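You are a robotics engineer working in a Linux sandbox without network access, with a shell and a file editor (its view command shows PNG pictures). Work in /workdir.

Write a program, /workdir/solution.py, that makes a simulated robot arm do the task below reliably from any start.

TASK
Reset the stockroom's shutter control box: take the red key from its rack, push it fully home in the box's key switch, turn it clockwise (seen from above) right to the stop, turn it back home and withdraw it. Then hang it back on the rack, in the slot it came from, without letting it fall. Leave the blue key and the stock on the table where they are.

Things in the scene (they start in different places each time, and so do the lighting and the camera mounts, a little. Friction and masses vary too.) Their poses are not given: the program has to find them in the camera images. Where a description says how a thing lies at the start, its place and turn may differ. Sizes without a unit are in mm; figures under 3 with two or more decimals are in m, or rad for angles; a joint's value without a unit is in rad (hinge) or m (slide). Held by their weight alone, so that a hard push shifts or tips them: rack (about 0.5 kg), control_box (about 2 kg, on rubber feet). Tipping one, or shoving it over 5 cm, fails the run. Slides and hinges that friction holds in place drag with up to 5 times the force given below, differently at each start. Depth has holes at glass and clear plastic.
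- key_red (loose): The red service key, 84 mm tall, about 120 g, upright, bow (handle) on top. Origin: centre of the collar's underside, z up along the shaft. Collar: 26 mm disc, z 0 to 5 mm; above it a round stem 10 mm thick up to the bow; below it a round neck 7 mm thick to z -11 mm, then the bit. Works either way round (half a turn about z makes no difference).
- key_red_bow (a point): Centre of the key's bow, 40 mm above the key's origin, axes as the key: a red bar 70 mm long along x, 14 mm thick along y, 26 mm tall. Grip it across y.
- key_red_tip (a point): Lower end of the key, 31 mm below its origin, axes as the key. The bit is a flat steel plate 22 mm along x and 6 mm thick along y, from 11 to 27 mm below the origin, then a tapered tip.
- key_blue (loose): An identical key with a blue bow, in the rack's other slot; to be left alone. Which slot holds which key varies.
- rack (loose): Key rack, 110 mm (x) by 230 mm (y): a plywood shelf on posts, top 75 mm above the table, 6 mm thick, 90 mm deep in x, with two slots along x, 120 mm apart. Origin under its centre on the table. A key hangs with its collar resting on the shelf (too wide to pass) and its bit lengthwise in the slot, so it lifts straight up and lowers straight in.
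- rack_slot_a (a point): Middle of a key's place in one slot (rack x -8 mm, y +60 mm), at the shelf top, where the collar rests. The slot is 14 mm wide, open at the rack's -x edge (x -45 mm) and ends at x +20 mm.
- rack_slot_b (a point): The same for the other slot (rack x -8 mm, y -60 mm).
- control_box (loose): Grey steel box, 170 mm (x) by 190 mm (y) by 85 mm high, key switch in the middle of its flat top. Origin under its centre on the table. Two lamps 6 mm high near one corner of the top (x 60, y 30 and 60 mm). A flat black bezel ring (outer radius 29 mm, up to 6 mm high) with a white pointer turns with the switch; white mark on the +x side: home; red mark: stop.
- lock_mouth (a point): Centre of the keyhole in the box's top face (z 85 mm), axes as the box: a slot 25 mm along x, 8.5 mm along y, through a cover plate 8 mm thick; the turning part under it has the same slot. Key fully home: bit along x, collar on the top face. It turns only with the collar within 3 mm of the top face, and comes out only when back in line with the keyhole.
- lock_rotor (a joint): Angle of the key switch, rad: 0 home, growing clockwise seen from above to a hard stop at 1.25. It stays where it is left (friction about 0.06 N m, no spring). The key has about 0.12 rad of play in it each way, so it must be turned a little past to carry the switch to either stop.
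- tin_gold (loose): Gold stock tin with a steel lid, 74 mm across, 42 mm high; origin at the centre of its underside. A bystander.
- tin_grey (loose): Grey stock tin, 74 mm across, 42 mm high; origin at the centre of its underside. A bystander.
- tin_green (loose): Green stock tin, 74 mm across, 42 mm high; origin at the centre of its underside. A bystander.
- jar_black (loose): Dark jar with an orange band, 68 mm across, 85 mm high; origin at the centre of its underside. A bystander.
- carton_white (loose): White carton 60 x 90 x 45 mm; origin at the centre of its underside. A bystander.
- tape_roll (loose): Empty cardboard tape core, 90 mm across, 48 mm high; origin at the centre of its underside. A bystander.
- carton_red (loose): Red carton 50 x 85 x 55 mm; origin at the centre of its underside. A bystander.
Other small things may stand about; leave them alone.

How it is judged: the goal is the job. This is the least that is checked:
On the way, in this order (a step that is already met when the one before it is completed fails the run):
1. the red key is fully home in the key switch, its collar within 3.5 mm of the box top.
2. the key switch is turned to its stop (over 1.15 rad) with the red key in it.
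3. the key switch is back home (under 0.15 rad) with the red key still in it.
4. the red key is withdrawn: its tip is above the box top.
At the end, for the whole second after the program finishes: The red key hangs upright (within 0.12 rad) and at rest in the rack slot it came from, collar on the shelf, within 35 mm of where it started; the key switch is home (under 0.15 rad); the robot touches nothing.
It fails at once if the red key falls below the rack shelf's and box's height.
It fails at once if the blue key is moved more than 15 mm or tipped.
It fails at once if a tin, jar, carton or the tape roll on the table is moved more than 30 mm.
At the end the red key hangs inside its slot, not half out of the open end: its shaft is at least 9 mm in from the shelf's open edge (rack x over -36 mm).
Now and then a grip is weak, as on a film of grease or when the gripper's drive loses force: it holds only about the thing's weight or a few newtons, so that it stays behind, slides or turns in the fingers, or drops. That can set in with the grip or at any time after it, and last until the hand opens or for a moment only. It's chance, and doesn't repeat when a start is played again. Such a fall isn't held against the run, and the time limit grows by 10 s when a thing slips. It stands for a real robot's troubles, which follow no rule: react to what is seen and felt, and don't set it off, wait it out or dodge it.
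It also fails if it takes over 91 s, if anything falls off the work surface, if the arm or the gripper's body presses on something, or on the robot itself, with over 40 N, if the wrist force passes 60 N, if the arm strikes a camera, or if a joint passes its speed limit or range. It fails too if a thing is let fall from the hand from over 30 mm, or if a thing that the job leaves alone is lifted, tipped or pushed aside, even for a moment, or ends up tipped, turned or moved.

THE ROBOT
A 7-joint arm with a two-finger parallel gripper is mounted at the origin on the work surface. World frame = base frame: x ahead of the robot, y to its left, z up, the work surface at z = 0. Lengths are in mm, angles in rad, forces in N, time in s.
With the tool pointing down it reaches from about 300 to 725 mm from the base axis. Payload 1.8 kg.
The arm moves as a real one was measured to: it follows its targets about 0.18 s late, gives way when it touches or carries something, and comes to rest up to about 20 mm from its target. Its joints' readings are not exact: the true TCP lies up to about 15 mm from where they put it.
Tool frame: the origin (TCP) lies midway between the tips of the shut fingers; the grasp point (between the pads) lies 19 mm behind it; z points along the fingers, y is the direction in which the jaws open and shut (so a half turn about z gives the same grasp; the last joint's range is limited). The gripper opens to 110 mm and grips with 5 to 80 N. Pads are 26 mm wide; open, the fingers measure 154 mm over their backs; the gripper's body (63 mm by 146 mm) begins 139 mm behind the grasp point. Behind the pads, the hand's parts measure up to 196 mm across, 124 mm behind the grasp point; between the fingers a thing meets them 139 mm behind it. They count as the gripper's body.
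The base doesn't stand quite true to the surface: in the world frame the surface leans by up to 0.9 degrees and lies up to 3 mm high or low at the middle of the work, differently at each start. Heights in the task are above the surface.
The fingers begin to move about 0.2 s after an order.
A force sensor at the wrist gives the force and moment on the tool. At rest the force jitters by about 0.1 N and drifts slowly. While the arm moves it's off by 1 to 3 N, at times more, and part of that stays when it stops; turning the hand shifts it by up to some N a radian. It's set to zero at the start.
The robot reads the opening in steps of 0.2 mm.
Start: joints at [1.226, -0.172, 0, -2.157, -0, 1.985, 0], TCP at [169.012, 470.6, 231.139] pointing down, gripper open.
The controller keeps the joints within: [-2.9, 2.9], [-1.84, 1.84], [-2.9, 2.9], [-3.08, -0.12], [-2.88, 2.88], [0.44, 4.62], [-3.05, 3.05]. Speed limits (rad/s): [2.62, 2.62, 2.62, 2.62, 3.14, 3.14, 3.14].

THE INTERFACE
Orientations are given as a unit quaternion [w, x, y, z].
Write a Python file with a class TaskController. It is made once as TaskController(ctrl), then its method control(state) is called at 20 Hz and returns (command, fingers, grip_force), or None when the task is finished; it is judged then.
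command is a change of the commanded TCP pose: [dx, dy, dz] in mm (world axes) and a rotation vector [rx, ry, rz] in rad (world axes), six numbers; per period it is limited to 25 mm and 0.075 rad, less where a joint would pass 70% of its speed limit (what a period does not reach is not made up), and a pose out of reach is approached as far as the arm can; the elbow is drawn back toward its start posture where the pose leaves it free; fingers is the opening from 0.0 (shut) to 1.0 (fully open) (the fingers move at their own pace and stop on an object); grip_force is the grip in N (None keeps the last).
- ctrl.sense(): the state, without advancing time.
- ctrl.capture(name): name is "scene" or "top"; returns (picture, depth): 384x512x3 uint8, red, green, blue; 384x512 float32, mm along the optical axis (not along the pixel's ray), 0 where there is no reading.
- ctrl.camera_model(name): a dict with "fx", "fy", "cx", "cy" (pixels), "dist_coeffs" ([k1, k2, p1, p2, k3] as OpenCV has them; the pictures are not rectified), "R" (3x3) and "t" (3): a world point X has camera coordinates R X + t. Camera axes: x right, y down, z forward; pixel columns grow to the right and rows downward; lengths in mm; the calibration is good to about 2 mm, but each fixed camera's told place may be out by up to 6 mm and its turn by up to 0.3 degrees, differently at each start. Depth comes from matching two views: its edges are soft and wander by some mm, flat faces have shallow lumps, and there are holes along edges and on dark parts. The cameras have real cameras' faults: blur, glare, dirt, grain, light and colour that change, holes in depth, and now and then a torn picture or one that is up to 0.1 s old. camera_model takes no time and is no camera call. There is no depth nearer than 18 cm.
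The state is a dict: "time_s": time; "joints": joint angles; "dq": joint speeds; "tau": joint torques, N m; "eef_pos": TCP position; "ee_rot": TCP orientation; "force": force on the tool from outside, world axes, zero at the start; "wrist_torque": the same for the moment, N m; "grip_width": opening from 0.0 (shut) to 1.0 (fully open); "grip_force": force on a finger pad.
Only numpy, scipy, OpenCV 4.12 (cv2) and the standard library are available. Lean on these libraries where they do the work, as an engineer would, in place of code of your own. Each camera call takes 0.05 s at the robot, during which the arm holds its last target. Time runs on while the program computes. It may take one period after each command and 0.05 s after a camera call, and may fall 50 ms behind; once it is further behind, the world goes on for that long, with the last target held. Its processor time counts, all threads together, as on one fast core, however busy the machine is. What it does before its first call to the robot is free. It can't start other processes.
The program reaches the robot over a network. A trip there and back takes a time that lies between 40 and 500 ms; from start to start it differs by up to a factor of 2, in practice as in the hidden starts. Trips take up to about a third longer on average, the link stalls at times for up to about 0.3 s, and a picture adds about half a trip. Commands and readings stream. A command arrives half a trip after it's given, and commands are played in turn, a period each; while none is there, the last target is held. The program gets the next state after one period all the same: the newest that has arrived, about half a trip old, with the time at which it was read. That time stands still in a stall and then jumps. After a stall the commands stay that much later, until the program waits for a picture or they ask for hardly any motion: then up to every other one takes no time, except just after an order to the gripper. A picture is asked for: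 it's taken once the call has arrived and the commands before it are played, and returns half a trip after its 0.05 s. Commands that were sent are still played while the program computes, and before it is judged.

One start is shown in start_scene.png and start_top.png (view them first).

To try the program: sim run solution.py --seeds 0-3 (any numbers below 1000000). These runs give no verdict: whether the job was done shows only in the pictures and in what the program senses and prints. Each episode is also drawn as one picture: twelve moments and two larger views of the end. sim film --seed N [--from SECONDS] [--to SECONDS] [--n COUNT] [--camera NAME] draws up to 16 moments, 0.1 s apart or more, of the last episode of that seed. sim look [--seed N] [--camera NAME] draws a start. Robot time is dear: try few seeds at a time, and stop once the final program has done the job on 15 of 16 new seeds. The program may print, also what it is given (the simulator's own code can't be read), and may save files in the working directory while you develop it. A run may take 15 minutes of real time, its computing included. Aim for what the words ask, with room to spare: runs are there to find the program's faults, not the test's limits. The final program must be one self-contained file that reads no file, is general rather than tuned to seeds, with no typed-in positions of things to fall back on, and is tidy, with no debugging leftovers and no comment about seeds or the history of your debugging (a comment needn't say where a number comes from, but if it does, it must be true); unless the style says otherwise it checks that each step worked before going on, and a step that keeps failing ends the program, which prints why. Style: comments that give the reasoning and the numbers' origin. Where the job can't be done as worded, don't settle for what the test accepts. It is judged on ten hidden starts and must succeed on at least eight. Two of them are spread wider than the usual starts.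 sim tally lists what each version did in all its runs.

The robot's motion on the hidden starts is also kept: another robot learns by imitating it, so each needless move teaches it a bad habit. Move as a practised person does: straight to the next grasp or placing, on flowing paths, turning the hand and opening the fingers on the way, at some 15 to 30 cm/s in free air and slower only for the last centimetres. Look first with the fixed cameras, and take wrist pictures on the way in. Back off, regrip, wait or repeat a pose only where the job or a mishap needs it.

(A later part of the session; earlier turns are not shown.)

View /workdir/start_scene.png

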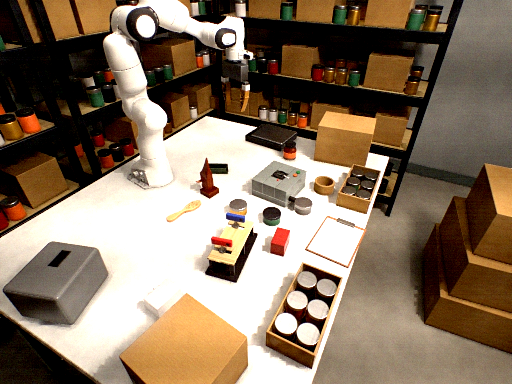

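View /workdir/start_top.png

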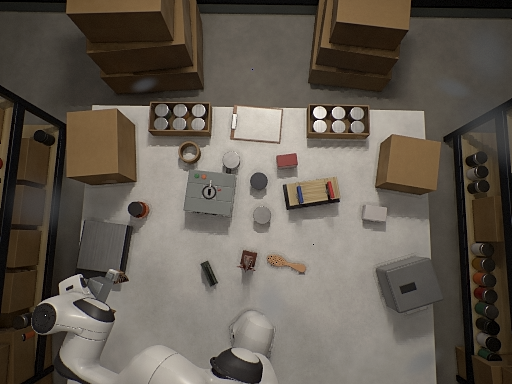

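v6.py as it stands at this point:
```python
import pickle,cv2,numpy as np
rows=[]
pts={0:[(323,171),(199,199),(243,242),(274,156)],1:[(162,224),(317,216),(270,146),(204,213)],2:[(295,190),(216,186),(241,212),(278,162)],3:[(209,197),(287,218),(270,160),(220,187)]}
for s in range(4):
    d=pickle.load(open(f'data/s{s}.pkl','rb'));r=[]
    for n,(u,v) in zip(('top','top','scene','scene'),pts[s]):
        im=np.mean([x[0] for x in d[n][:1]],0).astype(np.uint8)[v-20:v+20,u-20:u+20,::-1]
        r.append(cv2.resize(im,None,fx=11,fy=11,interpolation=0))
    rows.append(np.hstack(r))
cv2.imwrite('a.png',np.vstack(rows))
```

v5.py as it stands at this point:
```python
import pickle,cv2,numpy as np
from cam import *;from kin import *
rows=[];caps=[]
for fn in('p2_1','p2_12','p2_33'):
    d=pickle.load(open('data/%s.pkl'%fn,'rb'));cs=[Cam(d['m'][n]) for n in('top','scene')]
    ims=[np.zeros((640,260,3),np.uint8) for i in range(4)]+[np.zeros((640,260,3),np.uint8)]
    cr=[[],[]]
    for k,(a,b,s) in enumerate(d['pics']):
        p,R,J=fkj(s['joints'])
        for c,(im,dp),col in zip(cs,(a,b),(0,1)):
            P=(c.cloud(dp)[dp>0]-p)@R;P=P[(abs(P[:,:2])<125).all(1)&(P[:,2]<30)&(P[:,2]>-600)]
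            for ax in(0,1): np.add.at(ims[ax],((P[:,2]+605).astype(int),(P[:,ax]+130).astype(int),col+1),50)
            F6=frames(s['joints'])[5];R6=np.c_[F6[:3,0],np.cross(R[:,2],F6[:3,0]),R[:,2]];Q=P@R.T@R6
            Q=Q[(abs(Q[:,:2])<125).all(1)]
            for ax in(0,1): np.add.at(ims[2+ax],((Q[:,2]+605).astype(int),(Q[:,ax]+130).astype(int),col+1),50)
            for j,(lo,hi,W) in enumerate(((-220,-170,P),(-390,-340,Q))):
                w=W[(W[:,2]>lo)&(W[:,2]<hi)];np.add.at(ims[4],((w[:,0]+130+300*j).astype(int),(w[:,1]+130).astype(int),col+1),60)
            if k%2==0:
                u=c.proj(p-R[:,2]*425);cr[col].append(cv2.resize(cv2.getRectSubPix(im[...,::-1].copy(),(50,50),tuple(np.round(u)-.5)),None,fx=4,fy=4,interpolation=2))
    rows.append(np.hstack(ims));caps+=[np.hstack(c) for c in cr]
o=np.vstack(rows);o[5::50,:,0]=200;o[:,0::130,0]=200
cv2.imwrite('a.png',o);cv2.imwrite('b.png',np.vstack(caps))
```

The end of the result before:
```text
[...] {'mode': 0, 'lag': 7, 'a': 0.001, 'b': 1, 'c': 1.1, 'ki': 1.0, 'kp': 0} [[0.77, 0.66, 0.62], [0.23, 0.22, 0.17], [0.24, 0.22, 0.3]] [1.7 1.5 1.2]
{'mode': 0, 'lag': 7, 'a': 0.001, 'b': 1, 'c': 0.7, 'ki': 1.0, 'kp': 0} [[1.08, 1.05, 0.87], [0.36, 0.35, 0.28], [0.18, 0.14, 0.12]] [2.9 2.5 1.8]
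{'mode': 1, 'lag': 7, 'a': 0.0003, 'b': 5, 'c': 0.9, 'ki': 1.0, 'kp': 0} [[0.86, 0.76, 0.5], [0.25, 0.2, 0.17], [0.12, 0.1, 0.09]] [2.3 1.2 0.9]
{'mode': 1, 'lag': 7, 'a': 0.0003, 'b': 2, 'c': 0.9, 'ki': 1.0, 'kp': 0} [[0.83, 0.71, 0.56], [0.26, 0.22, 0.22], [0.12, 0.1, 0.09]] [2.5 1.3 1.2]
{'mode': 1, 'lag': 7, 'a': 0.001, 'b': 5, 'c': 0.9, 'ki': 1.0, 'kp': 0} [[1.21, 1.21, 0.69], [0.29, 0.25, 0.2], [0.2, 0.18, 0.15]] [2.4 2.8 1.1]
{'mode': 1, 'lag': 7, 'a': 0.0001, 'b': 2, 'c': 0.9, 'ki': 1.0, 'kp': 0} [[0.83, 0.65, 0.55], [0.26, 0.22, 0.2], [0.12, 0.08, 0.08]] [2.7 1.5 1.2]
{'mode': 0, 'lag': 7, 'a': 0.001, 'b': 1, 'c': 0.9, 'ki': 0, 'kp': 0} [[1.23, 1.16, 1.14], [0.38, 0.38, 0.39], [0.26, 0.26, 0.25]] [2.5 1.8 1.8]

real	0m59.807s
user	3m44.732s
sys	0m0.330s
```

```bash
cd /workdir; cat > p_head.py <<'E'
"""Key switch reset: take the red key, work the switch to its stop and back, hang the key up.

The keyhole leaves 1.25 mm each side of the bit, while the joint readings and the told camera
poses are each out by up to a centimetre. Three parts close that gap:

* Vision fits the known shapes (bezel, bow, the arm's own wrist and gripper) to the pictures.
* Belief, one linear Kalman filter, pools those fits into the joint offsets, the camera errors
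  and the places of things, so that the hand is known *relative to* the key and the lock.
* Servo feeds the arm's joint friction forward, so that it goes where it is sent.

TaskController strings the steps together and checks each by force, finger opening or sight.
Units are mm, rad, N and s, except torques (N m) and the arm model (SI).
"""
from collections import deque

import cv2
import numpy as np
from scipy import ndimage, optimize, special

cv2.setNumThreads(1)  # processor time is counted over all threads, so more would gain nothing

# ---- Sizes from the task description ----
BOX_TOP = 85.0
SHELF_TOP = 75.0
BOW_HALF = np.array([35.0, 7.0, 13.0])
BOW_ABOVE_COLLAR = 40.0
TIP_BELOW_COLLAR = 31.0
BOW_TO_TIP = BOW_ABOVE_COLLAR + TIP_BELOW_COLLAR
KEY_SPACING = 120.0
BEZEL_RADIUS = 29.0
LAMPS = np.array([[60.0, 30.0], [60.0, 60.0]])  # orange, green
STOP_ANGLE = 1.25
KEY_PLAY = 0.12
GRASP_POINT = 19.0  # behind the fingertips
MAX_OPENING = 110.0
PERIOD = 0.05
START_JOINTS = np.array([1.226, -0.172, 0.0, -2.157, 0.0, 1.985, 0.0])
LAST_JOINT_LIMIT = 3.05

UP = np.array([0.0, 0.0, 1.0])


class Failure(Exception):
    """A step that cannot be completed; the message says why."""


# --------------------------------------------------------------------------------------------
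# Geometry and the arm
# --------------------------------------------------------------------------------------------

def rotation(vector):
    return cv2.Rodrigues(np.asarray(vector, float))[0]


def rotation_vector(matrix):
    return cv2.Rodrigues(matrix)[0].ravel()


def yawed(yaw):
    return rotation(yaw * UP)


def pointing_down(yaw):
    """Tool orientation with the fingers down and tool x (along a held bow) at this heading."""
    return yawed(yaw) @ np.diag([1.0, -1.0, -1.0])


def heading(matrix):
    return np.arctan2(matrix[1, 0], matrix[0, 0])


def unit(vector):
    return vector / np.linalg.norm(vector)


def cross_matrix(vector):
    return np.cross(np.eye(3), vector)


class ArmPose:
    """Forward kinematics at some joint angles.

    The links are a Franka arm's published ones (a, d, alpha); with the tool length below they
    reproduce the robot's own TCP readings.
    """
    LINKS = [(0, 333, 0), (0, 0, -np.pi / 2), (0, 316, np.pi / 2), (82.5, 0, np.pi / 2),
             (-82.5, 384, -np.pi / 2), (0, 0, np.pi / 2), (88, 0, np.pi / 2)]
    TOOL_LENGTH = 348.3

    def __init__(self, joints):
        frame, frames = np.eye(4), []
        for (a, d, alpha), angle in zip(self.LINKS, joints):
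            ca, sa, c, s = np.cos(alpha), np.sin(alpha), np.cos(angle), np.sin(angle)
            frame = frame @ np.array([[c, -s, 0, a], [s * ca, c * ca, -sa, -sa * d],
                                      [s * sa, c * sa, ca, ca * d], [0, 0, 0, 1]])
            frames.append(frame)
        frames = np.array(frames)
        self.axes, self.pivots = frames[:, :3, 2], frames[:, :3, 3]
        self.R = frame[:3, :3]
        self.p = frame[:3, 3] + self.TOOL_LENGTH * self.R[:, 2]
        outward, along = frames[5, :3, 0], self.R[:, 2]
        self.wrist_R = np.column_stack([outward, np.cross(along, outward), along])

    def point_jacobian(self, point):
        """Motion of a point on the hand, mm per rad of each joint."""
        return np.cross(self.axes, point - self.pivots).T

    def jacobian(self, behind=0.0):
        """6x7 Jacobian in m and rad, for a point this far behind the TCP."""
        return np.vstack([self.point_jacobian(self.p - behind * self.R[:, 2]) / 1000, self.axes.T])


E
cat > p_vision.py <<'E'
# --------------------------------------------------------------------------------------------
# Vision. Everything here works in one camera's "told" frame: the world as that camera's
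# slightly wrong pose makes it appear. Belief relates those frames to the true world.
# --------------------------------------------------------------------------------------------

class Camera:
    def __init__(self, model):
        self.K = np.array([[model["fx"], 0, model["cx"]], [0, model["fy"], model["cy"]], [0, 0, 1]])
        self.distortion = np.asarray(model["dist_coeffs"], float)
        self.R, self.t = np.asarray(model["R"], float), np.asarray(model["t"], float)
        self.rvec = rotation_vector(self.R)
        self.centre = -self.R.T @ self.t
        pixels = np.dstack(np.meshgrid(np.arange(512.0), np.arange(384.0))).reshape(-1, 1, 2)
        flat = cv2.undistortPoints(pixels, self.K, self.distortion).reshape(384, 512, 2)
        self.rays = (np.dstack([flat, np.ones((384, 512))]) @ self.R).astype(np.float32)

    def project(self, points):
        points = np.asarray(points, float)
        pixels = cv2.projectPoints(points.reshape(-1, 3), self.rvec, self.t, self.K, self.distortion)[0]
        return pixels.reshape(points.shape[:-1] + (2,))

    def cloud(self, depth):
        """A point for each pixel, NaN where there is no depth."""
        return self.centre.astype(np.float32) + self.rays * np.where(depth > 0, depth, np.nan)[..., None]

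    def across(self, point):
        """Two directions square to the line of sight: what a picture says about a point."""
        sight = unit(point - self.centre)
        right = unit(np.cross(self.R[1], sight))
        return np.array([right, np.cross(sight, right)])

    def unproject_shift(self, point, pixel_shift):
        """The move of a point, across the line of sight, that shifts its image this much."""
        axes = self.across(point)
        pixels_per_mm = self.project(point + axes) - self.project(point)
        return np.linalg.solve(pixels_per_mm.T, pixel_shift) @ axes

    def at_height(self, point, height):
        """Slide a point along its line of sight to a height."""
        sight = point - self.centre
        return point + sight * (height - point[2]) / sight[2]


def block(half, centre=(0, 0, 0)):
    signs = np.array([[x, y, z] for x in (-1, 1) for y in (-1, 1) for z in (-1, 1)])
    return signs * np.asarray(half, float) + centre


def disc(radius, centre=(0, 0, 0), count=20):
    angles = np.linspace(0, 2 * np.pi, count, endpoint=False)
    return radius * np.column_stack([np.cos(angles), np.sin(angles), np.zeros(count)]) + centre


def outline_distance(corners, pixels):
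    """Signed distance (px, negative inside) from pixels to the convex hull of image points."""
    hull = corners[cv2.convexHull(corners.astype(np.float32), returnPoints=False).ravel()]
    edges = np.roll(hull, -1, axis=0) - hull
    normals = edges[:, ::-1] * [1, -1] / (np.linalg.norm(edges, axis=1, keepdims=True) + 1e-9)
    return (pixels @ normals.T - np.sum(hull * normals, axis=1)).max(axis=1)


def redness(picture):
    """High on the red bow; the weights null grey and, nearly, the plywood and the fingers."""
    return picture.astype(np.float32) @ np.float32([1.0, -1.6, 0.6])


def blueness(picture):
    return picture.astype(np.float32) @ np.float32([-0.5, -0.5, 1.0])


class ShapeFit:
    """Sub-pixel pose of a thing made of convex parts, by drawing it and matching the picture.

    Each part's colour and a sloping background are solved for linearly, so lighting does not
    matter. The thing may shift across the line of sight and, if `turn_axis` is given, turn.
    `hidden` are convex parts in front of it, whose pixels are left out.
    Results: point, turn, colours (a row for each part) and explained (share of the variance).
    """
    BLUR = 0.65  # px; about the width of edges in the pictures
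    RIM = 2.5    # px of background kept round the parts

    def __init__(self, camera, image, point, axes, parts, reach, turn_axis=None, hidden=()):
        self.camera, self.point, self.turn_axis = camera, point, turn_axis
        self.image = image.reshape(384, 512, -1)
        self.parts = [part @ axes.T for part in parts]
        self.hidden = [camera.project(point + part @ axes.T) for part in hidden]
        self.explained, self.turn = 0.0, 0.0
        corners = np.vstack(self._corners(0.0))
        low, high = corners.min(axis=0) - self.RIM, corners.max(axis=0) + self.RIM
        if np.any(low < reach + 1) or np.any(high > np.array([510, 382]) - reach):
            return
        grid = np.mgrid[int(low[0]):int(high[0]) + 2, int(low[1]):int(high[1]) + 2].reshape(2, -1).T
        keep = np.min([outline_distance(c, grid) for c in self._corners(0.0)], axis=0) < self.RIM
        for part in self.hidden:
            keep &= outline_distance(part, grid) > 0.8
        self.pixels = grid[keep]
        if len(self.pixels) < 20:
            return
        self.background = np.column_stack([np.ones(len(self.pixels)), self.pixels - self.pixels.mean(axis=0)])
        self._refine(self._best_whole_shift(reach))

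    def _corners(self, turn):
        spin = np.eye(3) if self.turn_axis is None else rotation(turn * self.turn_axis)
        return [self.camera.project(self.point + part @ spin.T) for part in self.parts]

    def _design(self, shift, turn):
        cover = [special.ndtr(-outline_distance(c + shift, self.pixels) / self.BLUR)
                 for c in self._corners(turn)]
        return np.column_stack(cover + [self.background])

    def _values(self, whole):
        return self.image[self.pixels[:, 1] + whole[1], self.pixels[:, 0] + whole[0]].astype(float)

    def _best_whole_shift(self, reach):
        """The whole-pixel shift at which the parts account for the most contrast."""
        design = self._design(np.zeros(2), 0.0)
        count = len(self.parts)
        basis = np.linalg.qr(np.roll(design, -count, axis=1))[0][:, -count:]
        shifts = np.mgrid[-reach:reach + 1, -reach:reach + 1].reshape(2, -1).T
        return max(shifts, key=lambda whole: np.sum((basis.T @ self._values(whole)) ** 2))

    def _refine(self, whole):
        values = self._values(whole)
        lever = 10.0  # turn is scaled by this, to weigh about like a shift in pixels

        def misfit(x):
            design = self._design(x[:2], x[2] / lever if len(x) > 2 else 0.0)
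            self.colours = np.linalg.lstsq(design, values, rcond=None)[0]
            return (values - design @ self.colours).ravel()

        start = np.zeros(2 if self.turn_axis is None else 3)
        best = optimize.least_squares(misfit, start, loss="soft_l1", f_scale=np.std(misfit(start)) + 1e-6,
                                      xtol=2e-3, ftol=1e-3, max_nfev=12)
        self.explained = 1 - np.sum(misfit(best.x) ** 2) / (np.sum((values - values.mean(axis=0)) ** 2) + 1e-6)
        self.turn = best.x[2] / lever if len(best.x) > 2 else 0.0
        self.point = self.point + self.camera.unproject_shift(self.point, whole + best.x[:2])


# The lock's face in box axes. Sizes that the task doesn't give (inner radius and height of the
# bezel, the pointer, the lamps' radius) are read off the pictures.
BEZEL_HEIGHT = 2.0
LOCK_PARTS = [disc(BEZEL_RADIUS, (0, 0, BEZEL_HEIGHT)), disc(22.0, (0, 0, BEZEL_HEIGHT)),
              block((12.5, 4.25, 0)), block((13.0, 2.0, 0), (33.0, 0, 3.0))]
LAMP_PARTS = [np.vstack([disc(9.0, (x, y, z), 10) for z in (0, 6)]) for x, y in LAMPS]
BOW_PARTS = [block(BOW_HALF), block(BOW_HALF * [1, 1, 0], (0, 0, BOW_HALF[2]))]  # whole, top face


def fit_lock(camera, picture, point, yaw, reach, turn=False):
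    return ShapeFit(camera, picture, point, yawed(yaw), LOCK_PARTS + LAMP_PARTS, reach, UP if turn else None)


def fit_table(cloud):
    """Plane z = a + b x + c y through the bare table within the arm's reach."""
    points = cloud[::2, ::2].reshape(-1, 3).astype(float)
    # 30 mm covers the lean of the table and the camera's errors together.
    points = points[(abs(points[:, 0] - 475) < 250) & (abs(points[:, 1]) < 480) & (abs(points[:, 2]) < 30)]
    if len(points) < 500:
        return None
    design = np.column_stack([np.ones(len(points)), points[:, :2]])
    inside = np.ones(len(points), bool)
    for _ in range(5):
        plane = np.linalg.lstsq(design[inside], points[inside, 2], rcond=None)[0]
        off = points[:, 2] - design @ plane
        inside = abs(off) < 2.5 * off[inside].std()
    return plane


class Overview:
    """The top camera's first look: heights above the table, and where the lock and keys are."""

    def __init__(self, camera, picture, depth):
        self.camera, self.picture = camera, picture
        self.plane = fit_table(camera.cloud(depth))
        if self.plane is None:
            raise Failure("the table is not in view")
        # Holes take their nearest neighbour's depth; a median then takes off the grain.
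        nearest = ndimage.distance_transform_edt(depth <= 0, return_distances=False, return_indices=True)
        self.cloud = camera.cloud(cv2.medianBlur(depth[tuple(nearest)], 3))
        self.height = self.cloud[..., 2] - self.table(self.cloud)
        radius = np.hypot(self.cloud[..., 0], self.cloud[..., 1])
        self.in_reach = (radius > 250) & (radius < 780) & (self.cloud[..., 0] > 200)

    def table(self, point):
        return self.plane[0] + point[..., :2] @ self.plane[1:]

    def _lifted(self, point, height):
        """Put a seen point at its known height, which is better than its depth."""
        return self.camera.at_height(point, self.table(point) + height)

    def find_lock(self):
        """(point, yaw) of the keyhole: the best bezel in the middle of a wide face 85 mm up."""
        level = (abs(self.height - BOX_TOP) < 16) & self.in_reach
        level = cv2.morphologyEx(level.astype(np.uint8), cv2.MORPH_CLOSE, np.ones((5, 5), np.uint8))
        # A pixel is about 4 mm: the box's middle is over 15 px from its rim, the shelf's is not.
        count, labels = cv2.connectedComponents((cv2.distanceTransform(level, cv2.DIST_L2, 5) > 15).astype(np.uint8))
        found = []
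        for label in range(1, count):
            centre = self._lifted(self.cloud[labels == label].mean(axis=0).astype(float), BOX_TOP)
            bezel = ShapeFit(self.camera, self.picture, centre, np.eye(3), LOCK_PARTS[:2], 6)
            centre = self._lifted(bezel.point, BOX_TOP)
            yaw = self._lamp_heading(centre)
            fit = fit_lock(self.camera, self.picture, centre, yaw, 1, turn=True)
            found.append((fit.explained, self._lifted(fit.point, BOX_TOP), yaw + fit.turn))
        if not found or max(f[0] for f in found) < 0.5:
            raise Failure("the control box is not in view")
        return max(found, key=lambda f: f[0])[1:]

    def _lamp_heading(self, centre):
        """The box's heading to 0.02 rad: the one that puts an orange and a green lamp in place."""
        yaws = np.arange(-np.pi, np.pi, 0.02)
        spots = (LAMPS @ [1, 1j])[:, None] * np.exp(1j * yaws)
        pixels = self.camera.project(centre + np.dstack([spots.real, spots.imag, np.full(spots.shape, 5.0)]))
        smooth = cv2.GaussianBlur(self.picture, (0, 0), 1.0)
        orange, green = cv2.remap(smooth, pixels.astype(np.float32), None, cv2.INTER_LINEAR).astype(float)
        return yaws[np.argmax(orange[:, 0] - orange[:, 1] + green[:, 1] - green[:, 0])]

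    def _bows(self, colour, base):
        """Fits of every bar of this colour at the height of a key whose collar is at `base`."""
        top = base + BOW_ABOVE_COLLAR + BOW_HALF[2]
        # Depth is blurred over so thin a bar, so it only has to say "well above the support".
        raised = cv2.dilate(((self.height > top - 30) & (self.height < top + 20)).astype(np.uint8), np.ones((5, 5)))
        mask = (colour > 25) & (raised > 0) & self.in_reach
        count, labels, stats, _ = cv2.connectedComponentsWithStats(mask.astype(np.uint8))
        bows = []
        for label in np.flatnonzero((stats[:, cv2.CC_STAT_AREA] > 25) & (stats[:, cv2.CC_STAT_AREA] < 250)):
            blob = labels == label
            blob &= colour > 0.5 * np.percentile(colour[blob], 90)
            rays = self.camera.rays[blob]
            level = self.table(self.cloud[blob].mean(axis=0)) + top - BOW_HALF[2]
            points = self.camera.centre + rays * (level - self.camera.centre[2]) / rays[:, 2:]
            spread, directions = np.linalg.eigh(np.cov(points[:, :2].T))
            length, width = np.sqrt(12 * abs(spread[::-1]))  # of an even bar with this spread
            if 50 < length < 90 and width < 30:
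                yaw = np.arctan2(directions[1, 1], directions[0, 1])
                fit = ShapeFit(self.camera, colour, points.mean(axis=0), yawed(yaw), BOW_PARTS[:1], 1, UP)
                if fit.explained > 0.6:
                    bows.append((fit.explained, self._lifted(fit.point, top - BOW_HALF[2]), yaw + fit.turn))
        return sorted(bows, key=lambda bow: -bow[0])

    def find_red_key(self):
        """(point, yaw) of the red bow; of several red bars, the one 120 mm from the blue bow."""
        reds = self._bows(redness(self.picture), SHELF_TOP)
        blues = self._bows(blueness(self.picture), SHELF_TOP)
        if not reds:
            raise Failure("the red key is not in view")
        paired = [red for red in reds
                  if any(abs(np.linalg.norm(red[1] - blue[1]) - KEY_SPACING) < 20 for blue in blues)]
        return (paired or reds)[0][1:]

    def highest_along(self, start, end, half_width):
        """The highest z within a strip between two places."""
        points = self.cloud[self.in_reach & (self.height > 20) & (self.height < 260)]
        way = end[:2] - start[:2]
        along = np.clip((points[:, :2] - start[:2]) @ way / (way @ way + 1e-9), 0, 1)
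        near = np.linalg.norm(points[:, :2] - start[:2] - along[:, None] * way, axis=1) < half_width
        return float(points[near, 2].max(initial=0.0))


# The arm's own marks, measured from pictures of it in many poses.
# The dark round cap on top of the wrist, in wrist axes (outward, sideways, along the tool):
CAP_CENTRE = np.array([2.0, 0.0, -422.0])
CAP_TILT = -0.2
CAP_RADIUS = 32.0
CAP_DOME = 4.0  # its middle stands this far proud of its rim
# The gripper's body, in tool axes: half sizes as depth sees them, and the middle of its flanks.
BODY_HALF = np.array([26.0, 73.0])
BODY_CENTRE = np.array([0.0, 0.0, -192.0])


def fit_cap(camera, picture, centre, axes):
    """Where the wrist cap's centre appears, from the dark-to-light edge round it; or None."""
    grey = cv2.GaussianBlur(cv2.cvtColor(picture, cv2.COLOR_RGB2GRAY).astype(np.float32), (0, 0), 0.6)
    rim = camera.project(centre + disc(CAP_RADIUS, count=60) @ axes.T)
    normals = (np.roll(rim, -1, axis=0) - np.roll(rim, 1, axis=0))[:, ::-1] * [1, -1]
    normals /= np.linalg.norm(normals, axis=1, keepdims=True)
    normals *= np.sign(np.sum(normals * (rim - rim.mean(axis=0))))

    def rise(pixels):
        inner, outer = (ndimage.map_coordinates(grey, np.moveaxis(pixels + side * normals, -1, 0)[::-1], order=1)
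                        for side in (-0.6, 0.6))
        return outer - inner

    shifts = np.mgrid[-10:11, -10:11].reshape(2, -1).T.astype(float)  # 10 px is 26 mm up here
    shift = shifts[np.argmax(np.clip(rise(rim + shifts[:, None]), -15, 15).sum(axis=1))]
    steps = np.arange(-2, 2.01, 0.1)
    design = np.column_stack([normals, np.ones(len(rim))])  # shift, and growth of the radius
    for _ in range(2):
        profile = ndimage.gaussian_filter1d(rise(rim + shift + steps[:, None, None] * normals), 3, axis=0)
        edge, clear = steps[profile.argmax(axis=0)], profile.max(axis=0) > 6
        if clear.sum() < 30:
            return None
        fit = optimize.least_squares(lambda x: (design @ x - edge)[clear], np.zeros(3), loss="cauchy", f_scale=0.2)
        shift = shift + fit.x[:2]
    if np.sum(abs(fit.fun) < 0.5) < 33:
        return None
    return centre + camera.unproject_shift(centre, shift)


def cap_rise(cloud, centre, axes):
    """How far the cap's face lies beyond where it is expected, along its normal; or None."""
    local = (cloud.reshape(-1, 3) - centre.astype(np.float32)) @ axes.astype(np.float32)
    near = (np.hypot(local[:, 0], local[:, 1]) < 0.65 * CAP_RADIUS) & (abs(local[:, 2]) < 30)
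    return float(np.median(local[near, 2])) + CAP_DOME if near.sum() > 40 else None


def fit_body(camera, cloud, centre, axes):
    """The gripper body's flanks in depth: [(tool axis, offset along it, points used)]."""
    local = (cloud.reshape(-1, 3) - centre.astype(np.float32)) @ axes.astype(np.float32)
    local = local[(abs(local) < [60, 110, 22]).all(axis=1)][:, :2].astype(float)
    if len(local) < 40:
        return []
    view = unit(camera.centre - centre) @ axes
    side = np.sign(view[:2])
    # Seen from one corner, the two near flanks are the planes at +half; fit the L they make.
    local = local * side

    def outside(shift):
        return (local - shift - BODY_HALF).max(axis=1)

    shift = optimize.least_squares(outside, np.zeros(2), loss="soft_l1", f_scale=2.0).x
    faces = []
    for axis in (0, 1):
        off = local[:, axis] - shift[axis] - BODY_HALF[axis]
        # Blur rounds the corners, and a flank seen edge-on is mostly blur.
        flat = (abs(local[:, 1 - axis] - shift[1 - axis]) < BODY_HALF[1 - axis] - 9) & (abs(off) < 10)
        if flat.sum() > 20 and abs(view[axis]) > 0.25:
            faces.append((axis, side[axis] * (shift[axis] + np.median(off[flat])), int(flat.sum())))
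    return faces


E
cat > t1.py <<'E'
exec(open('p_head.py').read()+open('p_vision.py').read())
import pickle,time
np.set_printoptions(precision=2,suppress=True,linewidth=170)
for s in range(4):
    d=pickle.load(open(f'data/s{s}.pkl','rb'));T=Camera(d['top_m']);S=Camera(d['scene_m'])
    for i in range(3):
        t0=time.process_time();o=Overview(T,*d['top'][i]);l,ly=o.find_lock();k,ky=o.find_red_key();t1=time.process_time()
        im,dp=d['scene'][i];pl=fit_table(S.cloud(dp));tab=lambda p:pl[0]+p[:2]@pl[1:]
        l2=np.r_[l[:2],tab(l)+85];k2=np.r_[k[:2],tab(k)+115]
        f=fit_lock(S,im,l2,ly,4);g=ShapeFit(S,redness(im),k2,yawed(ky),BOW_PARTS,4)
        print(s,l,'%.3f'%ly,k,'%.3f'%ky,'| scene',(S.at_height(f.point,l2[2])-l)[:2],'%.2f'%f.explained,(S.at_height(g.point,k2[2])-k)[:2],'%.2f'%g.explained,'t %.2f %.2f'%(t1-t0,time.process_time()-t1))
E
OPENBLAS_NUM_THREADS=1 python3 t1.py
```

```text
0 [ 628.18 -281.3    84.99] 0.158 [517.68 209.67 120.14] 2.930 | scene [-7.22 -0.38] 0.52 [-9.29  3.56] 0.83 t 0.22 0.07
0 [ 628.19 -281.35   84.84] 0.158 [517.72 209.66 120.13] 2.929 | scene [-7.19 -0.72] 0.53 [-7.55  3.08] 0.86 t 0.15 0.09
0 [ 628.22 -281.34   84.79] 0.159 [517.75 209.73 119.79] 2.930 | scene [-7.3  -0.59] 0.52 [-9.79  3.53] 0.82 t 0.19 0.09
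1 [421.87 379.35  92.43] -0.073 [ 442.16 -233.14  119.07] -2.911 | scene [  8.64 -12.72] 0.60 [ 11.7  -16.09] 0.77 t 0.19 0.11
1 [421.89 379.41  92.22] -0.073 [ 442.2  -233.15  119.04] -2.907 | scene [  8.62 -12.77] 0.61 [ 3.19 -5.32] 0.77 t 0.20 0.11
1 [421.89 379.5   91.89] -0.073 [ 442.24 -233.13  119.07] -2.910 | scene [  8.89 -13.5 ] 0.60 [ 3.12 -5.24] 0.78 t 0.18 0.11
2 [ 562.06 -166.92   91.82] -0.308 [570.36 149.26 125.53] 2.891 | scene [-6.45  0.75] 0.74 [-9.28  8.58] 0.80 t 0.18 0.08
2 [ 562.19 -166.85   92.24] -0.304 [570.63 149.15 125.77] 2.894 | scene [-6.66  0.78] 0.74 [-9.36  9.44] 0.80 t 0.19 0.09
2 [ 562.11 -166.88   92.29] -0.310 [571.09 149.35 125.95] 2.892 | scene [-6.33  0.43] 0.74 [-9.57  8.32] 0.80 t 0.21 0.09
3 [501.87 200.27  85.62] -0.234 [ 424.68 -111.61  114.09] -3.108 | scene [-1.54  2.54] 0.74 [-1.17  0.97] 0.79 t 0.18 0.10
3 [501.87 200.26  85.67] -0.234 [ 424.66 -111.64  114.38] -3.108 | scene [-1.4   2.11] 0.73 [-1.35  1.18] 0.79 t 0.15 0.09
3 [501.86 200.27  85.58] -0.236 [ 424.7  -111.63  114.2 ] -3.110 | scene [-1.36  2.04] 0.73 [-4.15  5.34] 0.78 t 0.16 0.08
```

```bash
cd /workdir; cat > t2.py <<'E'
exec(open('p_head.py').read()+open('p_vision.py').read())
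import pickle,time
np.set_printoptions(precision=2,suppress=True,linewidth=190)
for fn in('p2_1','p2_12','p2_33'):
    d=pickle.load(open('data/%s.pkl'%fn,'rb'));T=Camera(d['m']['top']);S=Camera(d['m']['scene'])
    for a,b,s in d['pics']:
        P=ArmPose(s['joints']);c=P.p+P.wrist_R@CAP_CENTRE;ax=P.wrist_R@rotation([0,CAP_TILT,0])
        t0=time.process_time();m=fit_cap(T,a[0],c,ax)
        cl=T.cloud(a[1]);r=cap_rise(cl,m if m is not None else c,ax)
        loc=(cl.reshape(-1,3)-(m if m is not None else c))@ax;loc=loc[(np.hypot(*loc[:,:2].T)<22)&(abs(loc[:,2])<30)]
        sl=np.linalg.lstsq(np.c_[loc[:,:2],np.ones(len(loc))],loc[:,2],rcond=None)[0]
        f=fit_body(S,S.cloud(b[1]),P.p+P.R@BODY_CENTRE,P.R)
        print(P.p.round(),None if m is None else (m-c),'%.2f'%r,sl,[(x,round(float(y),1),z) for x,y,z in f],'%.2f'%(time.process_time()-t0),abs(s['dq']).max().round(3))
    print()
E
OPENBLAS_NUM_THREADS=1 python3 t2.py
```

```text
[169. 470. 230.] [-3.47  1.89  1.89] 2.08 [-0.03  0.02 -1.8 ] [(0, -0.5, 153), (1, -4.3, 34)] 0.10 0.001
[169. 470. 230.] [-3.44  1.9   1.89] 2.53 [-0.03 -0.01 -1.54] [(0, -1.3, 151), (1, -4.4, 40)] 0.10 0.001
[446. 314. 180.] [-5.83  4.97  1.24] 2.29 [-0.    0.03 -1.6 ] [(1, -5.2, 80)] 0.10 0.003
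[446. 314. 180.] [-5.83  4.93  1.23] 2.38 [-0.01  0.07 -1.5 ] [(1, -4.2, 85)] 0.09 0.001
[569. 218. 169.] [-6.73  6.5   0.05] 3.26 [-0.05 -0.05 -0.65] [(0, -5.9, 182), (1, -3.6, 71)] 0.09 0.002
[569. 218. 169.] [-6.6   6.15 -0.  ] 2.57 [-0.04 -0.01 -1.52] [(0, -4.6, 177), (1, -2.7, 72)] 0.08 0.001
[469. 123. 176.] [-5.81  6.6   0.17] 2.34 [-0.02  0.05 -1.58] [(0, -4.0, 140), (1, -3.1, 90)] 0.09 0.001
[469. 123. 176.] [-5.87  6.76  0.18] 1.80 [-0.06  0.05 -2.17] [(0, -4.9, 133), (1, -1.2, 85)] 0.09 0.001
[ 588. -119.  174.] [-6.03  9.66 -2.8 ] 1.78 [-0.01  0.12 -2.02] [(1, -3.9, 141)] 0.07 0.003
[ 588. -119.  174.] [-6.03  9.32 -2.76] 1.51 [ 0.02  0.13 -2.09] [(1, -4.2, 144)] 0.08 0.001
[ 558. -298.  170.] [-5.02 11.29 -4.88] 1.06 [-0.06 -0.01 -2.87] [(0, 0.5, 384), (1, -4.8, 116)] 0.08 0.003
[ 558. -298.  170.] [-5.21 10.63 -4.71] 2.64 [-0.03 -0.02 -1.4 ] [(0, 0.9, 388), (1, -4.9, 115)] 0.06 0.0
[ 441. -215.  171.] [-5.08  9.54 -2.89] 1.84 [ 0.03  0.05 -2.48] [(0, 1.8, 184), (1, -4.1, 121)] 0.08 0.001
[ 441. -215.  171.] [-5.14  9.76 -2.95] 2.12 [ 0.06  0.09 -2.  ] [(0, 1.9, 166), (1, -5.2, 128)] 0.08 0.001
[514.  -3. 176.] [-5.62  8.06 -0.96] 2.53 [-0.   -0.01 -1.4 ] [(0, -5.3, 301), (1, -2.6, 67)] 0.10 0.002
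[514.  -3. 176.] [-5.8   8.02 -1.  ] 1.92 [ 0.02  0.01 -1.89] [(0, -4.5, 318), (1, -0.5, 69)] 0.08 0.001
[496. 261. 170.] [-5.9   5.09  0.57] 2.42 [-0.02  0.   -1.74] [(0, -4.5, 67), (1, -7.2, 88)] 0.09 0.003
[496. 261. 170.] [-5.92  5.12  0.58] 2.77 [-0.03  0.04 -1.27] [(0, -4.2, 66), (1, -5.4, 88)] 0.09 0.001

[169. 470. 230.] [ 0.59 -4.41 -2.79] 1.09 [-0.01  0.05 -3.03] [(0, -0.5, 155), (1, -10.3, 39)] 0.09 0.001
[169. 470. 230.] [ 0.61 -4.45 -2.82] 0.49 [-0.01  0.05 -3.47] [(0, -1.8, 159), (1, -9.5, 38)] 0.08 0.001
[446. 314. 180.] [-1.01 -3.75 -1.6 ] 1.48 [-0.01  0.02 -2.48] [(1, -4.3, 83)] 0.09 0.003
[446. 314. 180.] [-1.03 -3.74 -1.6 ] 3.03 [-0.03  0.   -1.16] [(1, -4.0, 83)] 0.09 0.001
[569. 218. 169.] [-1.22 -2.43 -0.98] 3.23 [ 0.02  0.02 -0.88] [(0, -8.6, 158), (1, -4.3, 77)] 0.09 0.003
[569. 218. 169.] [-0.99 -2.92 -1.06] 2.68 [ 0.01  0.05 -1.27] [(0, -9.5, 181), (1, -2.7, 68)] 0.06 0.001
[469. 123. 176.] [-0.6  -2.69 -0.54] 2.15 [ 0.   -0.01 -1.79] [(0, -8.2, 128), (1, -6.2, 89)] 0.07 0.002
[469. 123. 176.] [-0.6  -2.63 -0.53] 2.54 [-0.03 -0.02 -1.66] [(0, -7.0, 133), (1, -6.2, 95)] 0.08 0.001
[ 588. -119.  174.] [-0.62 -0.77 -0.09] 2.48 [ 0.01  0.07 -1.65] [(1, -9.0, 143)] 0.07 0.002
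[ 588. -119.  174.] [-0.82 -1.14 -0.11] 1.71 [-0.02  0.04 -2.22] [(1, -9.7, 147)] 0.07 0.001
[ 558. -298.  170.] [ 0.05  0.26 -0.07] 1.41 [-0.05 -0.01 -2.44] [(0, -3.1, 361), (1, -5.3, 102)] 0.06 0.004
[ 558. -298.  170.] [-0.17 -0.22  0.03] 1.92 [-0.   -0.01 -2.15] [(0, -2.5, 348), (1, -7.8, 120)] 0.06 0.001
[ 441. -215.  171.] [-0.18 -1.22  0.26] 2.04 [-0.02  0.   -1.9 ] [(0, -0.2, 163), (1, -4.8, 123)] 0.07 0.002
[ 441. -215.  171.] [-0.03 -1.14  0.26] 1.44 [-0.   -0.01 -2.57] [(0, -0.2, 152), (1, -5.8, 128)] 0.06 0.001
[514.  -3. 176.] [-0.72 -1.94 -0.19] 2.98 [-0.05 -0.03 -1.18] [(0, -7.2, 292), (1, -4.0, 77)] 0.07 0.002
[514.  -3. 176.] [-0.84 -2.12 -0.22] 3.00 [-0.08  0.07 -1.12] [(0, -8.3, 296), (1, -3.5, 68)] 0.07 0.0
[496. 261. 170.] [-0.75 -3.68 -1.3 ] 2.73 [-0.01  0.1  -1.21] [(0, -6.4, 61), (1, -4.6, 84)] 0.07 0.004
[496. 261. 170.] [-0.85 -3.68 -1.32] 3.04 [ 0.01  0.04 -1.03] [(0, -7.1, 58), (1, -6.7, 76)] 0.07 0.001

[169. 470. 230.] [ 5.21 -0.8  -1.56] -2.55 [-0.01  0.01 -6.34] [(0, 1.2, 148), (1, -6.2, 47)] 0.08 0.001
[169. 470. 230.] [ 5.22 -0.79 -1.56] -2.25 [ 0.    0.04 -6.27] [(0, 0.5, 148), (1, -6.8, 42)] 0.09 0.001
[446. 314. 180.] [3.7  0.36 0.6 ] -1.27 [-0.01 -0.06 -5.37] [(1, -9.8, 79)] 0.08 0.005
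[446. 314. 180.] [3.73 0.32 0.58] -0.20 [ 0.01  0.01 -4.2 ] [(1, -8.3, 78)] 0.08 0.001
[569. 218. 169.] [2.97 0.83 0.98] -1.08 [-0.01 -0.03 -5.15] [(0, -11.2, 190), (1, -6.1, 74)] 0.09 0.006
[569. 218. 169.] [3.13 0.42 0.91] -1.63 [-0.04  0.09 -5.47] [(0, -11.7, 183), (1, -4.1, 69)] 0.08 0.001
[469. 123. 176.] [3.74 0.83 0.72] -2.05 [ 0.01  0.05 -5.95] [(0, -5.2, 152), (1, -4.3, 78)] 0.08 0.003
[469. 123. 176.] [3.54 1.08 0.73] -1.97 [ 0.04  0.05 -5.86] [(0, -5.3, 148), (1, -2.7, 93)] 0.08 0.001
[ 588. -119.  174.] [3.93 2.67 0.79] 0.01 [ 0.07  0.06 -3.81] [(1, -8.6, 145)] 0.07 0.008
[ 588. -119.  174.] [3.95 2.15 0.85] 0.16 [ 0.    0.03 -3.55] [(1, -9.3, 144)] 0.08 0.001
[ 558. -298.  170.] [ 4.8   3.7  -0.03] -1.26 [ 0.03 -0.01 -5.3 ] [(0, -3.1, 383), (1, -7.8, 110)] 0.06 0.006
[ 558. -298.  170.] [4.43 3.   0.11] -1.55 [-0.    0.05 -5.75] [(0, -3.3, 383), (1, -8.1, 106)] 0.07 0.001
[ 441. -215.  171.] [4.34 2.13 0.02] -1.97 [-0.01 -0.01 -5.8 ] [(0, -0.8, 191), (1, -7.3, 132)] 0.07 0.002
[ 441. -215.  171.] [ 4.3   2.25 -0.02] -1.86 [ 0.   -0.02 -5.93] [(0, -0.3, 199), (1, -6.6, 131)] 0.06 0.001
[514.  -3. 176.] [4.38 1.35 0.9 ] -0.43 [ 0.01  0.07 -4.39] [(0, -6.6, 302), (1, -4.8, 66)] 0.06 0.006
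[514.  -3. 176.] [4.39 1.2  0.9 ] -0.91 [-0.06 -0.02 -4.98] [(0, -5.6, 295), (1, -6.2, 69)] 0.06 0.001
[496. 261. 170.] [ 3.61 -0.21  0.58] -1.13 [-0.02 -0.01 -5.08] [(0, -5.1, 78), (1, -8.0, 91)] 0.05 0.004
[496. 261. 170.] [ 3.52 -0.24  0.55] -0.45 [ 0.13 -0.02 -4.6 ] [(0, -5.1, 77), (1, -8.3, 89)] 0.05 0.001
```

```bash
cd /workdir; cat > t3.py <<'E'
exec(open('p_head.py').read()+open('p_vision.py').read())
import pickle,time,sys
np.set_printoptions(precision=2,suppress=True,linewidth=190)
# batch: per seed [top t w s | scene t w s | q7 | table3 | lock2]=26 ; shared: cap xyz, dome, body x,y, range terms x,y, depth px offset u v (scene), bezel h, start-x
NS=26;fs=('p2_1','p2_12','p2_33');G=NS*len(fs);names='capx capy capz dome bx by bxr byr du dv bez bxneg bxc byc'.split();n=G+len(names);g={k:G+i for i,k in enumerate(names)}
prior=np.r_[np.tile(np.r_[[3.5]*3,[.003]*3,.002,[3.5]*3,[.003]*3,.002,[float(sys.argv[1])]*7,2,.009,.009,30,30],len(fs)),10,1,10,10,10,10,5,5,1,1,1,10,5,5]
rows=[];lab=[]
def add(a,y,s,l): rows.append((a,y,s));lab.append(l)
for si,fn in enumerate(fs):
    o=si*NS;d=pickle.load(open('data/%s.pkl'%fn,'rb'));T=Camera(d['m']['top']);S=Camera(d['m']['scene'])
    def camJ(c,X):
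        A=np.zeros((3,n));k=o+(0 if c is T else 7);A[:,k:k+3]=np.eye(3);A[:,k+3:k+6]=-cross_matrix(X-c.centre);A[:,k+6]=X-c.centre;return A
    def tabJ(X):
        A=np.zeros((3,n));A[2,o+21:o+24]=[1,X[0]-500,X[1]];return A
    def dpx(X):
        A=np.zeros((3,n));A[:,[g['du'],g['dv']]]=S.R[:2].T*(S.R[2]@(X-S.centre))/S.K[0,0];return A
    for i,(a,b,s) in enumerate(d['pics']):
        if i<2:
            ov=Overview(T,*a);l,ly=ov.find_lock();pl=fit_table(S.cloud(b[1]))
            for c,p in((T,ov.plane),(S,pl)):
                for X in([350,-300,0],[350,300,0],[650,-300,0],[650,300,0]):
                    X=np.array(X,float);add((camJ(c,X)+tabJ(X)+(dpx(X) if c is S else 0))[2],p[0]+p[1:]@X[:2],.6,(si,'tab',i))
            if i==0:X0=np.r_[l[:2],85]
            f=fit_lock(S,b[0],np.r_[l[:2],pl[0]+pl[1:]@l[:2]+85],ly,4)
            for c,m in((T,l),(S,f.point)):
                A=camJ(c,X0)+tabJ(X0);A[:2,o+24:o+26]=np.eye(2);A[2,g['bez']]=1
                for e in c.across(X0):add(e@A,e@(m-X0),.5,(si,'lock',i))
        P=ArmPose(s['joints']);c=P.p+P.wrist_R@CAP_CENTRE;ax=P.wrist_R@rotation([0,CAP_TILT,0])
        m=fit_cap(T,a[0],c,ax);r=cap_rise(T.cloud(a[1]),m,ax)
        A=camJ(T,c);A[:,o+14:o+21]=P.point_jacobian(c);A[:,G:G+3]=P.wrist_R
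        for j,e in enumerate(T.across(c)):add(e@A,e@(m-c),.4,(si,'cap%d'%j,i))
        a_=ax[:,2]@A;a_[g['dome']]=-1;add(a_,ax[:,2]@(m-c)+r,.7,(si,'capz',i))
        c=P.p+P.R@BODY_CENTRE;A=camJ(S,c)+dpx(c);A[:,o+14:o+21]=P.point_jacobian(c);view=unit(S.centre-c)@P.R
        for k,y,cnt in fit_body(S,S.cloud(b[1]),c,P.R):
            a_=P.R[:,k]@A;sg=np.sign(view[k]);a_[g['bx' if k==0 else 'by'] if sg>0 else g['bxneg']]=sg;a_[g['bxr']+k]=sg*(np.linalg.norm(c-S.centre)-1200)/1000;a_[g['bxc']+k]=sg*(abs(view[k])-.6)
            add(a_,y,1,(si,'body%d'%k,i))
A=np.array([r[0] for r in rows]);y=np.array([r[1] for r in rows]);s=np.array([r[2] for r in rows])
C=np.linalg.inv(A.T@(A/s[:,None]**2)+np.diag(1/prior**2));x=C@A.T@(y/s**2);r=y-A@x;sd=np.sqrt(np.diag(C))
for k in names:print(k,'%.2f +- %.2f'%(x[g[k]],sd[g[k]]))
for si in range(3):
    o=si*NS;print('cam',x[o:o+3],x[o+3:o+7]*1000,x[o+7:o+10],x[o+10:o+14]*1000,'q',x[o+14:o+21]*1000,sd[o+14:o+21]*1000)
    for k in('tab','lock','cap0','cap1','capz','body0','body1'):print('  ',k,r[[l[:2]==(si,k) for l in lab]].round(1))
print('chi',((r/s)**2).sum(),((x/prior)**2).sum(),len(y),'logev',-.5*(((r/s)**2).sum()+((x/prior)**2).sum())+.5*np.linalg.slogdet(C)[1]-np.log(prior).sum())
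E
python3 t3.py .003; for q in .0005 .001 .002 .005; do python3 t3.py $q | tail -1; done
```

```text
capx -2.21 +- 0.87
capy 1.84 +- 0.66
capz 4.43 +- 2.01
dome 1.04 +- 1.36
bx -1.18 +- 1.13
by 0.36 +- 1.21
bxr -6.10 +- 2.29
byr 4.95 +- 1.55
du -0.65 +- 0.21
dv -0.72 +- 0.26
bez -0.30 +- 0.93
bxneg 4.32 +- 1.75
bxc -5.24 +- 2.40
byc -0.98 +- 2.10
cam [-2.7   2.06 -0.9 ] [ 6.15  0.85  1.16 -3.26] [ 1.55 -1.82 -2.1 ] [ 2.96 -2.43  0.79  2.24] q [ 2.22  3.68  2.27 -0.57  1.07 -0.7   0.01] [1.99 1.38 1.87 2.13 2.71 2.63 3.  ]
   tab [ 0.1  0.2 -0.   0.1 -0.3 -0.1 -0.1  0.   0.1 -0.3  0.2 -0.2  0.2  0.4 -0.2  0.1]
   lock [0.  0.1 0.1 0.  0.  0.1 0.1 0.1]
   cap0 [ 0.4  0.4 -0.3 -0.2 -0.2  0.1  0.  -0.1 -0.2  0.1 -0.5  0.2  0.5  0.2 -0.3 -0.3  0.2  0.2]
   cap1 [ 0.2  0.2 -0.1 -0.1 -0.  -0.2 -0.2 -0.1  0.1  0.1  0.1  0.2  0.3  0.3 -0.3 -0.1 -0.2 -0.2]
   capz [ 0.   0.5 -0.5 -0.4  0.7  0.1 -0.4 -1.   0.  -0.3  0.1  1.5 -0.   0.4 -0.1 -0.6 -0.2  0.2]
   body0 [ 0.3 -0.5  0.1  1.3 -0.5 -1.4  0.1  0.5  0.7  0.8 -0.9 -0.1 -0.7 -0.4]
   body1 [ 0.3  0.3 -0.8  0.2 -0.7  0.2  0.5  2.4  1.2  0.8 -0.1 -0.2 -0.2 -1.2  0.4  2.4 -3.3 -1.5]
cam [1.94 0.47 2.64] [-3.76  0.85 -0.44  1.11] [-1.59  4.19 -2.58] [-2.96 -3.02  2.2   0.67] q [ 3.84  2.75  1.61  1.13  0.95 -0.95  0.  ] [2.   1.38 1.86 2.13 2.63 2.61 3.  ]
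   tab [-0.1  0.2 -0.2  0.1 -0.1 -0.1  0.1  0.1  0.1  0.   0.   0.  -0.  -0.4  0.2 -0.2]
   lock [ 0.  -0.1 -0.  -0.1  0.1 -0.  -0.  -0.1]
   cap0 [ 0.   0.1  0.   0.  -0.5  0.  -0.1 -0.2 -0.2  0.2 -0.4  0.1  0.4  0.3 -0.2 -0.   0.2  0.2]
   cap1 [-0.  -0.1  0.2  0.3 -0.1 -0.3 -0.2 -0.2 -0.1  0.1 -0.   0.2  0.1 -0.  -0.   0.1 -0.1  0. ]
   capz [-0.1 -0.7 -0.6  0.9  0.4 -0.  -0.3  0.   0.1 -0.7 -0.4  0.   0.1 -0.6  0.5  0.6  0.3  0.7]
   body0 [ 0.8 -0.4  1.4  0.5 -1.6 -0.4 -0.8 -0.2  0.7  0.7  0.6 -0.5  0.8  0.1]
   body1 [-1.7 -0.9  2.6  3.  -0.8  0.8 -1.1 -1.1 -1.  -1.6  1.  -1.4  1.2  0.2 -0.5 -0.   1.1 -1. ]
cam [3.55 1.16 3.29] [-0.15 -2.29  0.48 -3.1 ] [-1.67  3.21 -2.97] [ 2.97 -0.92  1.08  0.08] q [3.14 3.99 1.13 1.81 0.74 0.39 0.02] [1.98 1.37 1.86 2.13 2.61 2.65 3.  ]
   tab [-0.2 -0.2 -0.2 -0.3 -0.  -0.1  0.1  0.1  0.5  0.3  0.2  0.  -0.3  0.  -0.   0.3]
   lock [-0.1 -0.  -0.1  0.1 -0.1 -0.1 -0.1  0.1]
   cap0 [ 0.3  0.3 -0.5 -0.4 -0.2  0.3 -0.1 -0.3 -0.1  0.4 -0.4  0.3  0.3  0.2 -0.1  0.   0.2  0.2]
   cap1 [-0.3 -0.3  0.1  0.   0.3  0.1  0.1  0.3 -0.1 -0.1 -0.2  0.1  0.2  0.2 -0.5 -0.5  0.3  0.3]
   capz [-0.3  0.  -0.4  0.7 -0.4 -0.9 -0.9 -0.8  0.9  1.   0.2 -0.2 -0.2 -0.1  0.4 -0.1 -0.1  0.7]
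   body0 [ 0.3 -0.5 -2.2 -2.6  0.6  0.4 -0.5 -0.8 -0.2  0.2  0.9  1.9  0.6  0.6]
   body1 [ 1.3  0.6 -2.  -0.6 -1.2  0.9  2.1  3.7  0.2 -0.5 -0.4 -0.7  0.   0.7  0.  -1.3 -1.1 -1.3]
chi 204.2009160101232 52.36996195487157 330 logev -301.8103909224012
chi 228.20614205485333 58.179416585063734 330 logev -309.26249404089145
chi 220.33491285821808 58.88675821572368 330 logev -306.92671711327426
chi 208.78484767100136 56.331684987452775 330 logev -303.02353508534156
chi 201.42374687897404 47.4210296269829 330 logev -303.1581729176396
```

```bash
cd /workdir; cat > t4.py <<'E'
exec(open('p_head.py').read()+open('p_vision.py').read())
import pickle,time
np.set_printoptions(precision=2,suppress=True,linewidth=170)
for s in range(4):
    d=pickle.load(open(f'data/s{s}.pkl','rb'));T=Camera(d['top_m']);S=Camera(d['scene_m'])
    for i in range(3):
        o=Overview(T,*d['top'][i]);l,ly=o.find_lock()
        # top: centroid of pixels whose depth is over half the box height, on the plane z=85
        P=T.centre+T.rays*((l[2]-T.centre[2])/T.rays[...,2:]);L=(P-l)@yawed(ly)
        m=(abs(L[...,0])<100)&(abs(L[...,1])<110)&(o.height>65)
        im,dp=d['scene'][i];cl=S.cloud(dp);pl=fit_table(cl);z=pl[0]+l[:2]@pl[1:]+85
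        c=S.at_height(fit_lock(S,im,np.r_[l[:2],z],ly,4).point,z);Q=(cl.reshape(-1,3)-c)@yawed(ly)
        fy=Q[(abs(Q[:,0])<65)&(abs(Q[:,1]+95)<15)&(Q[:,2]<-20)&(Q[:,2]>-55)];fx=Q[(abs(Q[:,0]-85)<15)&(Q[:,1]<75)&(Q[:,1]>-35)&(Q[:,2]<-20)&(Q[:,2]>-55)]
        tp=Q[(abs(Q[:,0])<65)&(abs(Q[:,1])<75)&(abs(Q[:,2])<15)]
        print(s,'top px',T.project(P[m].mean(0))-T.project(l),'scene faces: -y %.1f (%d) +x %.1f (%d) top %.1f'%(np.median(fy[:,1])+95,len(fy),np.median(fx[:,0])-85,len(fx),np.median(tp[:,2])), unit(S.centre-c)@yawed(ly))
E
python3 t4.py 2>/dev/null
```

```text
0 top px [-0.36  1.13] scene faces: -y 0.4 (254) +x 2.1 (55) top -0.0 [ 0.24 -0.64  0.73]
0 top px [0.3  1.21] scene faces: -y 1.0 (267) +x 0.5 (55) top -0.3 [ 0.24 -0.64  0.73]
0 top px [0.08 1.2 ] scene faces: -y 1.7 (259) +x 1.5 (58) top -0.4 [ 0.24 -0.64  0.73]
1 top px [0.96 0.32] scene faces: -y 3.7 (146) +x -6.2 (47) top -1.4 [ 0.41 -0.79  0.46]
1 top px [0.24 0.19] scene faces: -y 3.6 (139) +x -6.0 (49) top -0.6 [ 0.41 -0.79  0.46]
1 top px [0.73 0.36] scene faces: -y 4.9 (139) +x -5.1 (50) top -2.3 [ 0.41 -0.79  0.46]
2 top px [0.07 1.31] scene faces: -y 1.7 (151) +x -2.7 (153) top 0.0 [ 0.56 -0.49  0.66]
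2 top px [0.06 0.78] scene faces: -y 2.1 (153) +x -2.6 (143) top 0.5 [ 0.56 -0.5   0.66]
2 top px [0.35 1.19] scene faces: -y 2.6 (146) +x -2.8 (157) top -0.4 [ 0.56 -0.49  0.66]
3 top px [0.58 0.57] scene faces: -y 2.7 (144) +x -3.2 (83) top -1.1 [ 0.51 -0.68  0.53]
3 top px [0.39 0.33] scene faces: -y 3.7 (133) +x -3.8 (79) top -0.3 [ 0.51 -0.68  0.53]
3 top px [0.7  0.46] scene faces: -y 2.8 (149) +x -2.0 (79) top -0.2 [ 0.51 -0.67  0.53]
```

```bash
cd /workdir; sed -e 's/10,1,10,10,10,10,5,5,1,1,1,10,5,5\]/10,1,10,10,10,10,15,15,.001,.001,1,10,.001,.001]/' -e 's/for k,y,cnt in fit_body(S,S.cloud(b\[1\]),c,P.R):/for k,y,cnt in (fit_body(S,S.cloud(b[1]),c,P.R) if i>1 else []):/' t3.py > t3b.py; python3 t3b.py .003 | grep -v 'cap[01z] *\[\|tab\|lock'
```

```text
capx -1.32 +- 0.80
capy 2.63 +- 0.63
capz 5.18 +- 2.00
dome 2.32 +- 1.31
bx -0.78 +- 0.55
by 1.53 +- 0.73
bxr -5.09 +- 2.06
byr 2.58 +- 1.61
du -0.00 +- 0.00
dv -0.00 +- 0.00
bez -3.69 +- 0.66
bxneg 0.00 +- 10.00
bxc -0.00 +- 0.00
byc -0.00 +- 0.00
cam [-2.95  2.36 -0.85] [ 6.1   1.07  1.96 -2.94] [-0.77 -0.51 -1.22] [ 3.68 -2.39  0.66  1.76] q [ 2.39  3.19  3.2  -1.83  2.74 -1.1   0.03] [2.   1.38 1.84 2.09 2.71 2.65 3.  ]
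   body0 [-0.1  1.1 -0.4 -1.3  0.1  0.6  0.9  1.  -1.4 -0.6 -0.1  0.1]
   body1 [-1.  -0.  -0.5  0.5  0.5  2.5  0.9  0.5 -0.  -0.2 -0.2 -1.2  0.6  2.7 -3.3 -1.5]
cam [1.62 0.7  3.09] [-3.74  0.95  0.35  1.42] [-3.69  6.02 -2.6 ] [-1.93 -2.07  1.67 -0.51] q [ 4.09  2.16  2.18 -1.08  1.09 -2.11  0.01] [2.01 1.37 1.83 2.08 2.64 2.61 3.  ]
   body0 [ 0.7 -0.2 -1.7 -0.6 -0.5  0.2  0.8  0.8  0.  -1.   1.   0.3]
   body1 [ 1.8  2.1 -0.8  0.8 -1.2 -1.2 -1.2 -1.9  1.4 -1.1  1.5  0.5 -0.2  0.2  0.7 -1.4]
cam [3.15 1.29 3.16] [-0.27 -2.15  0.57 -3.02] [-2.9   3.84 -1.45] [ 4.15 -0.88  1.8   0.57] q [ 3.64  3.77  2.11  0.87  0.95 -0.38  0.01] [1.99 1.37 1.82 2.09 2.57 2.64 3.  ]
   body0 [-2.1 -2.5  0.9  0.8 -0.7 -1.  -0.1  0.3  0.5  1.5  1.5  1.5]
   body1 [-1.9 -0.4 -0.7  1.4  2.2  3.9 -0.1 -0.9 -0.5 -0.8 -0.3  0.4  0.2 -1.1 -0.7 -1. ]
chi 200.68358269443388 69.35167078337791 318 logev -300.31249744176165
```

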